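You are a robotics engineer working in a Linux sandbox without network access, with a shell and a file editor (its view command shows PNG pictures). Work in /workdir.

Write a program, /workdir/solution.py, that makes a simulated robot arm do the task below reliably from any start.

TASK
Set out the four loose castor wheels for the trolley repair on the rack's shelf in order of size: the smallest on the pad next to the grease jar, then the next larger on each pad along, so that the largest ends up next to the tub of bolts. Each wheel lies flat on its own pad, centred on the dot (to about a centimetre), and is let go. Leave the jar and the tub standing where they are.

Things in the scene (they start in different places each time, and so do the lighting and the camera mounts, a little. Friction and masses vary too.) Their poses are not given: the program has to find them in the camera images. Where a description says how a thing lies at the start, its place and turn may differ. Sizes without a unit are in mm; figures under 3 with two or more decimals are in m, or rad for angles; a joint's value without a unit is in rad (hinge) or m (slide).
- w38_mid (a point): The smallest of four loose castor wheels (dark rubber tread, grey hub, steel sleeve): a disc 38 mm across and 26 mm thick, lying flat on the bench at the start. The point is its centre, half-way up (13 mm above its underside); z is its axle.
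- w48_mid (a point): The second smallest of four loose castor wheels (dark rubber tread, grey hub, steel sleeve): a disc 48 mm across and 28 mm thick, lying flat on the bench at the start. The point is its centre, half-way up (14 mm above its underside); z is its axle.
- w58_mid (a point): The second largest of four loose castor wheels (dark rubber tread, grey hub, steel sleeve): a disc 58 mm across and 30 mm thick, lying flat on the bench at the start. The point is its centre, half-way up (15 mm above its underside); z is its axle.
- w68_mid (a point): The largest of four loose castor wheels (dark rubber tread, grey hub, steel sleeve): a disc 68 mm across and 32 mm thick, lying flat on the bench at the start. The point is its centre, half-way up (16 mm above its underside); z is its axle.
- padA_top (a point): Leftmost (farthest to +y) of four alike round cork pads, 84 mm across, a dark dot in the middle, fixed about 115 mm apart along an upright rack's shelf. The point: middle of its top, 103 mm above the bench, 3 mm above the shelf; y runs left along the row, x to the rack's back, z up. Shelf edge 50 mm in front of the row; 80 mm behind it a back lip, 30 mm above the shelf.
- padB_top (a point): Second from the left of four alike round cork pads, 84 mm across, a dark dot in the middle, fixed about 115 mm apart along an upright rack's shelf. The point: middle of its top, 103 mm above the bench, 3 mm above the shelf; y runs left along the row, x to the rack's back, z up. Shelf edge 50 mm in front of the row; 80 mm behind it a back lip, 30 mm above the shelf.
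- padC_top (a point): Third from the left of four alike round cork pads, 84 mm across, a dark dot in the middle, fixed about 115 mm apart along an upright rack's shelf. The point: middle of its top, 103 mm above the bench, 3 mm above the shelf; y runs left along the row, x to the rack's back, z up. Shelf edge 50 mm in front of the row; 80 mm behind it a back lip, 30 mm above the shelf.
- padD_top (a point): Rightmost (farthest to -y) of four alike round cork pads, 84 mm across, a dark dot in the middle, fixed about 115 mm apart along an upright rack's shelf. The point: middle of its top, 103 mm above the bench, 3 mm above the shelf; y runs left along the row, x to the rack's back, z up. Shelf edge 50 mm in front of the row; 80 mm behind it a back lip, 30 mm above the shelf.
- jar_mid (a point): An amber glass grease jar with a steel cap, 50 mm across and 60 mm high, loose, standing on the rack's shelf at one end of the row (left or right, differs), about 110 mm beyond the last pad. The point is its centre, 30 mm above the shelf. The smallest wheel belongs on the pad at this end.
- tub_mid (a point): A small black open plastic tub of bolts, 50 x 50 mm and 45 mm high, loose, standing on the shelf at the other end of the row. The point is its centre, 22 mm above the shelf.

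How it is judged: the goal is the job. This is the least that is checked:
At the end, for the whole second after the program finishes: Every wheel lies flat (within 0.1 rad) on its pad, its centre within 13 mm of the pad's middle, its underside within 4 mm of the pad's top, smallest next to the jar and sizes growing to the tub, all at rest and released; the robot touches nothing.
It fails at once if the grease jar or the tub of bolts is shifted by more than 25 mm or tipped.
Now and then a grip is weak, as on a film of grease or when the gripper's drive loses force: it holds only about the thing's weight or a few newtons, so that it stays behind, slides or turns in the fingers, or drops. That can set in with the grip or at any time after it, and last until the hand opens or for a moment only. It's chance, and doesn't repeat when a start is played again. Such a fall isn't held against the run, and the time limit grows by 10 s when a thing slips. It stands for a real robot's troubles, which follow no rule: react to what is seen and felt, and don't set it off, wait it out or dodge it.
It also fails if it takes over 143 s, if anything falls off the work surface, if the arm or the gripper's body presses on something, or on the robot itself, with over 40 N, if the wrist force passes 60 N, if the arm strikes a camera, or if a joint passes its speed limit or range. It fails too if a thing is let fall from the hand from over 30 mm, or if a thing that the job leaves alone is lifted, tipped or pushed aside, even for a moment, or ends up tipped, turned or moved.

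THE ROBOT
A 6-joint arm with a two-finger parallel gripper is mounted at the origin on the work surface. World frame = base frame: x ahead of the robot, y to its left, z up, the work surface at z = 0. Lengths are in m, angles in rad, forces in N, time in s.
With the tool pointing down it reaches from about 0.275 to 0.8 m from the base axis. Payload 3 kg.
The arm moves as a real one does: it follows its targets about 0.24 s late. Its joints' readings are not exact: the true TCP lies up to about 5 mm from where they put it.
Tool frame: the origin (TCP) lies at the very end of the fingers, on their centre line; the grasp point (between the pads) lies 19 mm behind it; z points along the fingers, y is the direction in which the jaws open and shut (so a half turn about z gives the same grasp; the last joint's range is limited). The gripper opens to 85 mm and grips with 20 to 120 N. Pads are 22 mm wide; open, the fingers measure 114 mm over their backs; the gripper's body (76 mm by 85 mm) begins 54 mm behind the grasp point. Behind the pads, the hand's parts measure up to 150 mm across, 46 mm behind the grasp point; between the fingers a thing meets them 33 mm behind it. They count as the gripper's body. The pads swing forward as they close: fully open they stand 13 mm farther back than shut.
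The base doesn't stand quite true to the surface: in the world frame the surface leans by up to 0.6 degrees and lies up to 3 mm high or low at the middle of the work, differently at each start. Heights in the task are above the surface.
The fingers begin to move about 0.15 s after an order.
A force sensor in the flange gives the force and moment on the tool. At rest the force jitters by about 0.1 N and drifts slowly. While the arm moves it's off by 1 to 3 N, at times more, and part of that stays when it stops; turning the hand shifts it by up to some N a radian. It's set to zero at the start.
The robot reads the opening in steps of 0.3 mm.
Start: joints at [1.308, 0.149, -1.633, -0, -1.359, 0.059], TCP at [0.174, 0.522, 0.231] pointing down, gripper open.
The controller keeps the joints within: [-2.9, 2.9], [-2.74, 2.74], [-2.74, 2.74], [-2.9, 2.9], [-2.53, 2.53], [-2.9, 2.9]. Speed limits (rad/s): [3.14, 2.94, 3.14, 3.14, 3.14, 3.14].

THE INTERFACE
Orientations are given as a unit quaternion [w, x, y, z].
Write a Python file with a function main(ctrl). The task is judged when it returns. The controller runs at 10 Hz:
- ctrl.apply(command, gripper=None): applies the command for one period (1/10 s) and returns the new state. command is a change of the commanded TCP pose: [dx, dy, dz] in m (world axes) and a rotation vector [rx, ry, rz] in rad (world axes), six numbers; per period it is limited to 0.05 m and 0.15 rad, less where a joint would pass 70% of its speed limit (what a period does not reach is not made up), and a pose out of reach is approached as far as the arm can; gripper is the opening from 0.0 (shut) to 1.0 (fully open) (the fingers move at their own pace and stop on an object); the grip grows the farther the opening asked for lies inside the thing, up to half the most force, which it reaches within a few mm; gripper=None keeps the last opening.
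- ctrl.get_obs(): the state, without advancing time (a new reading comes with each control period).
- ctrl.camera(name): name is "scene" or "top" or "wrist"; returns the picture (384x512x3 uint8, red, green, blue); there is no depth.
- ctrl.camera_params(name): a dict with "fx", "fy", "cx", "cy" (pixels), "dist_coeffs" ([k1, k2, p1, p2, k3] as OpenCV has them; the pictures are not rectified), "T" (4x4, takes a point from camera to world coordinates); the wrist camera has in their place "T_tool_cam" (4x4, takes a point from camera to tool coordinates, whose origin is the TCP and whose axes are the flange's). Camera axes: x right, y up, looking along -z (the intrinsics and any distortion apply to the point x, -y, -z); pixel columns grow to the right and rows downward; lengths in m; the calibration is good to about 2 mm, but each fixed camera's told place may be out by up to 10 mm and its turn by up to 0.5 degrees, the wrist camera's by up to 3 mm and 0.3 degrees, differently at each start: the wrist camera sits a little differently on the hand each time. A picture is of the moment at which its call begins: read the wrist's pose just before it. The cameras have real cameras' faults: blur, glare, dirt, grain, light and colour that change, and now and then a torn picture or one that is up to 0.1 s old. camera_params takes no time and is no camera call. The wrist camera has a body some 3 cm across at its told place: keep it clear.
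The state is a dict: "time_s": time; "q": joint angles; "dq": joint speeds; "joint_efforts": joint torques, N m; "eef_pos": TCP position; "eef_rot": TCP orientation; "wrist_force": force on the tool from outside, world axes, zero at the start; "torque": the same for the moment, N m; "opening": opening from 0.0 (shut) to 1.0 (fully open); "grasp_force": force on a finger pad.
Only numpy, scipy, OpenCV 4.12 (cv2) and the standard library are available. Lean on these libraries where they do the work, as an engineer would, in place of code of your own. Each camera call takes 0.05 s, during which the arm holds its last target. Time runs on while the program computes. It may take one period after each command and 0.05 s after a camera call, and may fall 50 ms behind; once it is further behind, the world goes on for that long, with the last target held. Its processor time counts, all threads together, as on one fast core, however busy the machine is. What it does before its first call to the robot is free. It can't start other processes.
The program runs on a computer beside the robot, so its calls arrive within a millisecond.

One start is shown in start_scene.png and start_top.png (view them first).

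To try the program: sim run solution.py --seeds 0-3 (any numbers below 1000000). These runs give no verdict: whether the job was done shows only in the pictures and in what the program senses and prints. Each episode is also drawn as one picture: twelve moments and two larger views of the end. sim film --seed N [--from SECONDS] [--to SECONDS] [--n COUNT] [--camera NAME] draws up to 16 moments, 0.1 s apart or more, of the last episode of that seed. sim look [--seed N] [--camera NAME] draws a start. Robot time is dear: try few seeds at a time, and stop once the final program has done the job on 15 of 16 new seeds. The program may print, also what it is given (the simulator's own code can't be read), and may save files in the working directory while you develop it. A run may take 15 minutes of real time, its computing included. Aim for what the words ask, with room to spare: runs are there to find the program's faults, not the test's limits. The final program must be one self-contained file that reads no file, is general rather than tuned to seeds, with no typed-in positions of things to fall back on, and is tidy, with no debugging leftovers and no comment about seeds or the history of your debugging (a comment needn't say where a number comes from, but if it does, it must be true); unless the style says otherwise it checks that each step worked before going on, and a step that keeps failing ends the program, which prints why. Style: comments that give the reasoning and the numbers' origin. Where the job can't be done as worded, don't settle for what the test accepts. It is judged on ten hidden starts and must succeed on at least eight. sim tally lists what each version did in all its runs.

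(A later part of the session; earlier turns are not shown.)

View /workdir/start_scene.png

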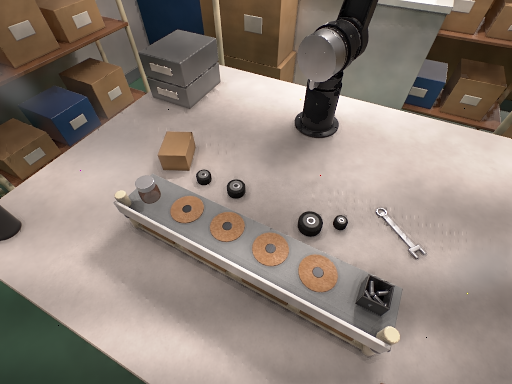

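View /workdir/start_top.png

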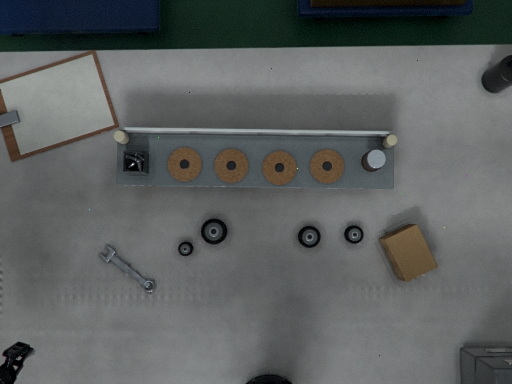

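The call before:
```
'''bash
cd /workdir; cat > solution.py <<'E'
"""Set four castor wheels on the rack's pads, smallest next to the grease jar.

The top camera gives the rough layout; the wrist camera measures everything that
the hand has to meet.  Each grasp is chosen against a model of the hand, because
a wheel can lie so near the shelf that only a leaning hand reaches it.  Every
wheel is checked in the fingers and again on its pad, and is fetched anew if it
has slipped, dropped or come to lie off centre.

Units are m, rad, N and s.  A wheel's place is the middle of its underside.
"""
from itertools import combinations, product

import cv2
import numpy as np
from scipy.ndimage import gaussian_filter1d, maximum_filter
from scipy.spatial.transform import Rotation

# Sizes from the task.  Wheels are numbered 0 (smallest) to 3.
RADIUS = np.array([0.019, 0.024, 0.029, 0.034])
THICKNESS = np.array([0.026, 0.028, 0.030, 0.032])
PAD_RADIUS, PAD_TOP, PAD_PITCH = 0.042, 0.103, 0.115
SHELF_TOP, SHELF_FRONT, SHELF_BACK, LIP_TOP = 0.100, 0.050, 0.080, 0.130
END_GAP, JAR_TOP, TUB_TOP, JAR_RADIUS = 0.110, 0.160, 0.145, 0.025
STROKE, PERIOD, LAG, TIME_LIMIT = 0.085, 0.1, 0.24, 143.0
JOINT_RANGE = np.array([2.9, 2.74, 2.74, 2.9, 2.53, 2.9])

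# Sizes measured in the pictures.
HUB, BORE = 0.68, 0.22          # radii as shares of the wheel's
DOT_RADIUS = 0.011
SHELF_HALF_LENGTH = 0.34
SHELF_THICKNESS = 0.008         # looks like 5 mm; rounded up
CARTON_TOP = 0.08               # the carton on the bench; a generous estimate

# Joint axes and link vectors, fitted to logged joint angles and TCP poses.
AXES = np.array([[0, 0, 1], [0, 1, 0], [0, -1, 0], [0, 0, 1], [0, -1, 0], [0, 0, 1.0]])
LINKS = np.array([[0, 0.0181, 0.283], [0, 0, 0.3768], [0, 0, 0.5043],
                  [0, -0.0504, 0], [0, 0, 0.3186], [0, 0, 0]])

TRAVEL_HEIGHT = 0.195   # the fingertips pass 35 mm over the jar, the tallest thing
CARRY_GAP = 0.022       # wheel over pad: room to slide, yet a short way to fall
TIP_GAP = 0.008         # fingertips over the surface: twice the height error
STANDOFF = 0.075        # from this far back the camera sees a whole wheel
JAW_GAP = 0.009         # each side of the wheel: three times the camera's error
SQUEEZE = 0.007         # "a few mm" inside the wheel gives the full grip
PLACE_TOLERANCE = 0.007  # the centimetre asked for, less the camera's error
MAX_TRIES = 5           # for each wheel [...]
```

View /workdir/d/o.png

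```text
d/s14857.pkl [0.91, 0.91, 0.9, 0.89, 0.32, 0.3, 0.3]
ends [[3.0299999713897705, 3.0299999713897705], [0.4699999988079071, 0.4699999988079071]] [[0.8700000047683716, 0.8700000047683716], [0.9399999976158142, 0.9399999976158142]]
jar 1 [-0.    -0.274  0.1  ] [-0.    -0.274  0.16 ] tub [0.016 0.285 0.1  ] [0.016 0.285 0.145]
top [([0.475, -0.064], [0.09000000357627869, 0.5600000023841858, 0.9100000262260437, 0.41999998688697815]), ([0.479, 0.253], [0.4399999976158142, 0.8999999761581421, 0.3400000035762787, -0.20000000298023224]), ([0.49, -0.256], [0.28999999165534973, 0.07000000029802322, 0.5600000023841858, 0.8899999856948853]), ([0.496, 0.049], [0.8799999952316284, 0.029999999329447746, -0.3100000023841858, -0.20999999344348907])]
0.18608986000000005
d/s17243.pkl [0.91, 0.91, 0.9, 0.88, 0.41, 0.33, 0.26]
ends [[0.8199999928474426, 0.8199999928474426], [3.3399999141693115, 3.3399999141693115]] [[1.0299999713897705, 1.0299999713897705], [0.7400000095367432, 0.7400000095367432]]
jar 0 [-0.003  0.269  0.1  ] [-0.003  0.269  0.16 ] tub [-0.006 -0.285  0.1  ] [-0.006 -0.285  0.145]
top [([0.432, -0.185], [-0.009999999776482582, 0.47999998927116394, 0.9100000262260437, 0.5]), ([0.481, -0.054], [0.4300000071525574, 0.8999999761581421, 0.20000000298023224, -0.3400000035762787]), ([0.426, 0.021], [0.8700000047683716, 0.05000000074505806, -0.3100000023841858, -0.1899999976158142]), ([0.495, 0.219], [0.33000001311302185, 0.0, 0.49000000953674316, 0.8700000047683716])]
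0.16714168000000007
d/s27184.pkl [0.91, 0.91, 0.91, 0.91, 0.29, 0.28, 0.27]
ends [[0.5299999713897705, 0.5299999713897705], [2.9800000190734863, 2.9800000190734863]] [[0.9399999976158142, 0.9399999976158142], [0.7099999785423279, 0.7099999785423279]]
jar 0 [0.017 0.282 0.1  ] [0.017 0.282 0.16 ] tub [ 0.024 -0.281  0.1  ] [ 0.024 -0.281  0.145]
top [([0.492, -0.063], [0.4699999988079071, 0.8999999761581421, 0.20000000298023224, -0.25999999046325684]), ([0.513, -0.225], [0.25999999046325684, -0.009999999776482582, 0.6299999952316284, 0.8999999761581421]), ([0.405, 0.238], [0.11999999731779099, 0.5099999904632568, 0.8999999761581421, 0.5199999809265137]), ([0.48, 0.124], [0.8700000047683716, 0.07000000029802322, -0.28999999165534973, -0.20000000298023224]), ([0.474, 0.477], [0.3499999940395355, 0.20000000298023224, -0.05999999865889549, -0.07999999821186066])]
0.15758121000000003
d/s37205.pkl [0.89, 0.88, 0.88, 0.88, 0.31]
ends [[1.5299999713897705, 1.5299999713897705], [0.3799999952316284, 0.3799999952316284]] [[0.7300000190734863, 0.7300000190734863], [0.7200000286102295, 0.7200000286102295]]
jar 1 [-0.002 -0.273  0.1  ] [-0.002 -0.273  0.16 ] tub [0.024 0.281 0.1  ] [0.024 0.281 0.145]
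top [([0.421, 0.042], [0.15000000596046448, 0.5, 0.8399999737739563, 0.3799999952316284]), ([0.48, 0.252], [0.41999998688697815, 0.8299999833106995, 0.25, -0.20999999344348907]), ([0.454, -0.057], [0.8100000023841858, 0.019999999552965164, -0.28999999165534973, -0.20000000298023224]), ([0.372, -0.259], [0.38999998569488525, 0.10000000149011612, 0.49000000953674316, 0.7799999713897705])]
0.15158859999999996
d/s4140.pkl [0.85, 0.81, 0.81, 0.81, 0.48, 0.38, 0.35]
ends [[0.4399999976158142, 0.4399999976158142], [3.140000104904175, 3.140000104904175]] [[0.9800000190734863, 0.9800000190734863], [0.8199999928474426, 0.8199999928474426]]
jar 0 [0.009 0.275 0.1  ] [0.009 0.275 0.16 ] tub [ 0.012 -0.282  0.1  ] [ 0.012 -0.282  0.145]
top [([0.431, 0.163], [0.029999999329447746, 0.4699999988079071, 0.9100000262260437, 0.5199999809265137]), ([0.438, -0.086], [0.4000000059604645, 0.8899999856948853, 0.2800000011920929, -0.3199999928474426]), ([0.471, -0.173], [0.36000001430511475, 0.019999999552965164, 0.46000000834465027, 0.8799999952316284]), ([0.443, -0.001], [0.8799999952316284, 0.07000000029802322, -0.30000001192092896, -0.1899999976158142])]
0.1496339900000001
d/s42210.pkl [0.89, 0.89, 0.89, 0.89, 0.39, 0.29, 0.25]
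ends [[2.9100000858306885, 2.9100000858306885], [0.5199999809265137, 0.5199999809265137]] [[1.1799999475479126, 1.1799999475479126], [0.9300000071525574, 0.9300000071525574]]
jar 1 [ 0.006 -0.272  0.1  ] [ 0.006 -0.272  0.16 ] tub [0.016 0.276 0.1  ] [0.016 0.276 0.145]
top [([0.465, -0.06], [0.15000000596046448, -0.10000000149011612, 0.6100000143051147, 0.8899999856948853]), ([0.51, -0.228], [0.4300000071525574, 0.8899999856948853, 0.23999999463558197, -0.20000000298023224]), ([0.438, 0.076], [-0.029999999329447746, 0.5099999904632568, 0.8700000047683716, 0.4000000059604645]), ([0.399, 0.226], [0.7900000214576721, 0.07000000029802322, -0.25, -0.20999999344348907]), ([0.437, 0.417], [0.36000001430511475, 0.07999999821186066, 0.029999999329447746, 0.05000000074505806])]
0.14840052999999997
d/s45868.pkl [0.88, 0.82, 0.8, 0.76, 0.34, 0.33, 0.33]
ends [[1.149999976158142, 1.149999976158142], [2.799999952316284, 2.799999952316284]] [[1.0399999618530273, 1.0399999618530273], [0.7300000190734863, 0.7300000190734863]]
jar 0 [-0.002  0.269  0.1  ] [-0.002  0.269  0.16 ] tub [ 0.004 -0.288  0.1  ] [ 0.004 -0.288  0.145]
top [([0.477, -0.054], [-0.019999999552965164, 0.5099999904632568, 0.9200000166893005, 0.4699999988079071]), ([0.408, -0.216], [0.33000001311302185, -0.029999999329447746, 0.5799999833106995, 0.9100000262260437]), ([0.486, 0.027], [0.8999999761581421, 0.09000000357627869, -0.2800000011920929, -0.1899999976158142]), ([0.411, 0.219], [0.46000000834465027, 0.8899999856948853, 0.3400000035762787, -0.1599999964237213]), ([0.45, 0.38], [0.4300000071525574, 0.11999999731779099, 0.019999999552965164, 0.0])]
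0.15781255000000005
d/s46281.pkl [0.91, 0.9, 0.89, 0.77, 0.32, 0.27]
ends [[0.6800000071525574, 0.6800000071525574], [3.440000057220459, 3.440000057220459]] [[0.9700000286102295, 0.9700000286102295], [0.9200000166893005, 0.9200000166893005]]
jar 0 [-0.006  0.268  0.1  ] [-0.006  0.268  0.16 ] tub [ 0.01  -0.288  0.1  ] [ 0.01  -0.288  0.145]
top [([0.432, -0.246], [0.33000001311302185, 0.0, 0.550000011920929, 0.8999999761581421]), ([0.486, 0.033], [0.8100000023841858, 0.07000000029802322, -0.30000001192092896, -0.1899999976158142]), ([0.464, 0.201], [0.3100000023841858, 0.699999988079071, 0.3400000035762787, -0.15000000596046448]), ([0.524, -0.06], [0.17000000178813934, 0.38999998569488525, 0.5899999737739563, 0.3400000035762787]), ([0.48, 0.41], [0.4000000059604645, 0.10000000149011612, -0.0, 0.019999999552965164])]
0.16173768000000033
d/s564.pkl [0.9, 0.9, 0.89, 0.87, 0.31, 0.3, 0.28]
ends [[3.5, 3.5], [0.5, 0.5]] [[0.7900000214576721, 0.7900000214576721], [0.9700000286102295, 0.9700000286102295]]
jar 1 [ 0.007 -0.275  0.1  ] [ 0.007 -0.275  0.16 ] tub [0.008 0.283 0.1  ] [0.008 0.283 0.145]
top [([0.482, -0.202], [0.4300000071525574, 0.8999999761581421, 0.25, -0.25999999046325684]), ([0.431, 0.19], [0.029999999329447746, 0.44999998807907104, 0.8999999761581421, 0.5899999737739563]), ([0.479, -0.088], [0.28999999165534973, -0.09000000357627869, 0.5400000214576721, 0.8999999761581421]), ([0.492, 0.107], [0.8999999761581421, 0.10999999940395355, -0.27000001072883606, -0.17000000178813934]), ([0.479, 0.346], [0.3199999928474426, 0.20000000298023224, 0.019999999552965164, -0.009999999776482582])]
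0.15824859999999985
d/s57086.pkl [0.87, 0.87, 0.86, 0.86, 0.37, 0.26, 0.26]
ends [[3.309999942779541, 3.309999942779541], [0.44999998807907104, 0.44999998807907104]] [[0.949999988079071, 0.949999988079071], [0.949999988079071, 0.949999988079071]]
jar 1 [ 0.014 -0.272  0.1  ] [ 0.014 -0.272  0.16 ] tub [0.008 0.281 0.1  ] [0.008 0.281 0.145]
top [([0.443, -0.223], [0.009999999776482582, 0.44999998807907104, 0.8899999856948853, 0.5299999713897705]), ([0.452, 0.089], [0.4000000059604645, 0.8799999952316284, 0.27000001072883606, -0.28999999165534973]), ([0.464, -0.127], [0.3199999928474426, -0.05999999865889549, 0.46000000834465027, 0.8799999952316284]), ([0.459, 0.214], [0.8199999928474426, 0.10999999940395355, -0.25999999046325684, -0.23999999463558197]), ([0.447, 0.409], [0.36000001430511475, 0.07999999821186066, 0.0, 0.019999999552965164])]
0.16281604000000005
d/s64743.pkl [0.91, 0.9, 0.89, 0.89, 0.39, 0.38, 0.38]
ends [[2.890000104904175, 2.890000104904175], [0.44999998807907104, 0.44999998807907104]] [[1.1399999856948853, 1.1399999856948853], [0.9800000190734863, 0.9800000190734863]]
jar 1 [ 0.015 -0.276  0.1  ] [ 0.015 -0.276  0.16 ] tub [-0.002  0.284  0.1  ] [-0.002  0.284  0.145]
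top [([0.422, -0.205], [0.4099999964237213, 0.8999999761581421, 0.2800000011920929, -0.18000000715255737]), ([0.444, -0.056], [0.27000001072883606, -0.07999999821186066, 0.5400000214576721, 0.8999999761581421]), ([0.48, 0.194], [0.07999999821186066, 0.44999998807907104, 0.8899999856948853, 0.5299999713897705]), ([0.518, 0.016], [0.6000000238418579, 0.05000000074505806, -0.23999999463558197, -0.11999999731779099]), ([0.477, 0.391], [0.3100000023841858, 0.12999999523162842, 0.05000000074505806, 0.009999999776482582])]
0.16161156999999982
d/s86220.pkl [0.91, 0.88, 0.83, 0.83, 0.36, 0.28, 0.26]
ends [[0.5299999713897705, 0.5299999713897705], [3.309999942779541, 3.309999942779541]] [[0.949999988079071, 0.949999988079071], [0.6200000047683716, 0.6200000047683716]]
jar 0 [0.003 0.272 0.1  ] [0.003 0.272 0.16 ] tub [ 0.026 -0.284  0.1  ] [ 0.026 -0.284  0.145]
top [([0.44, 0.095], [0.3499999940395355, 0.07999999821186066, 0.5699999928474426, 0.9200000166893005]), ([0.503, 0.241], [0.07000000029802322, 0.47999998927116394, 0.9100000262260437, 0.6000000238418579]), ([0.455, -0.041], [0.9100000262260437, 0.05000000074505806, -0.3199999928474426, -0.20999999344348907]), ([0.491, -0.184], [0.46000000834465027, 0.9100000262260437, 0.30000001192092896, -0.2199999988079071])]
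0.16036208000000007
```

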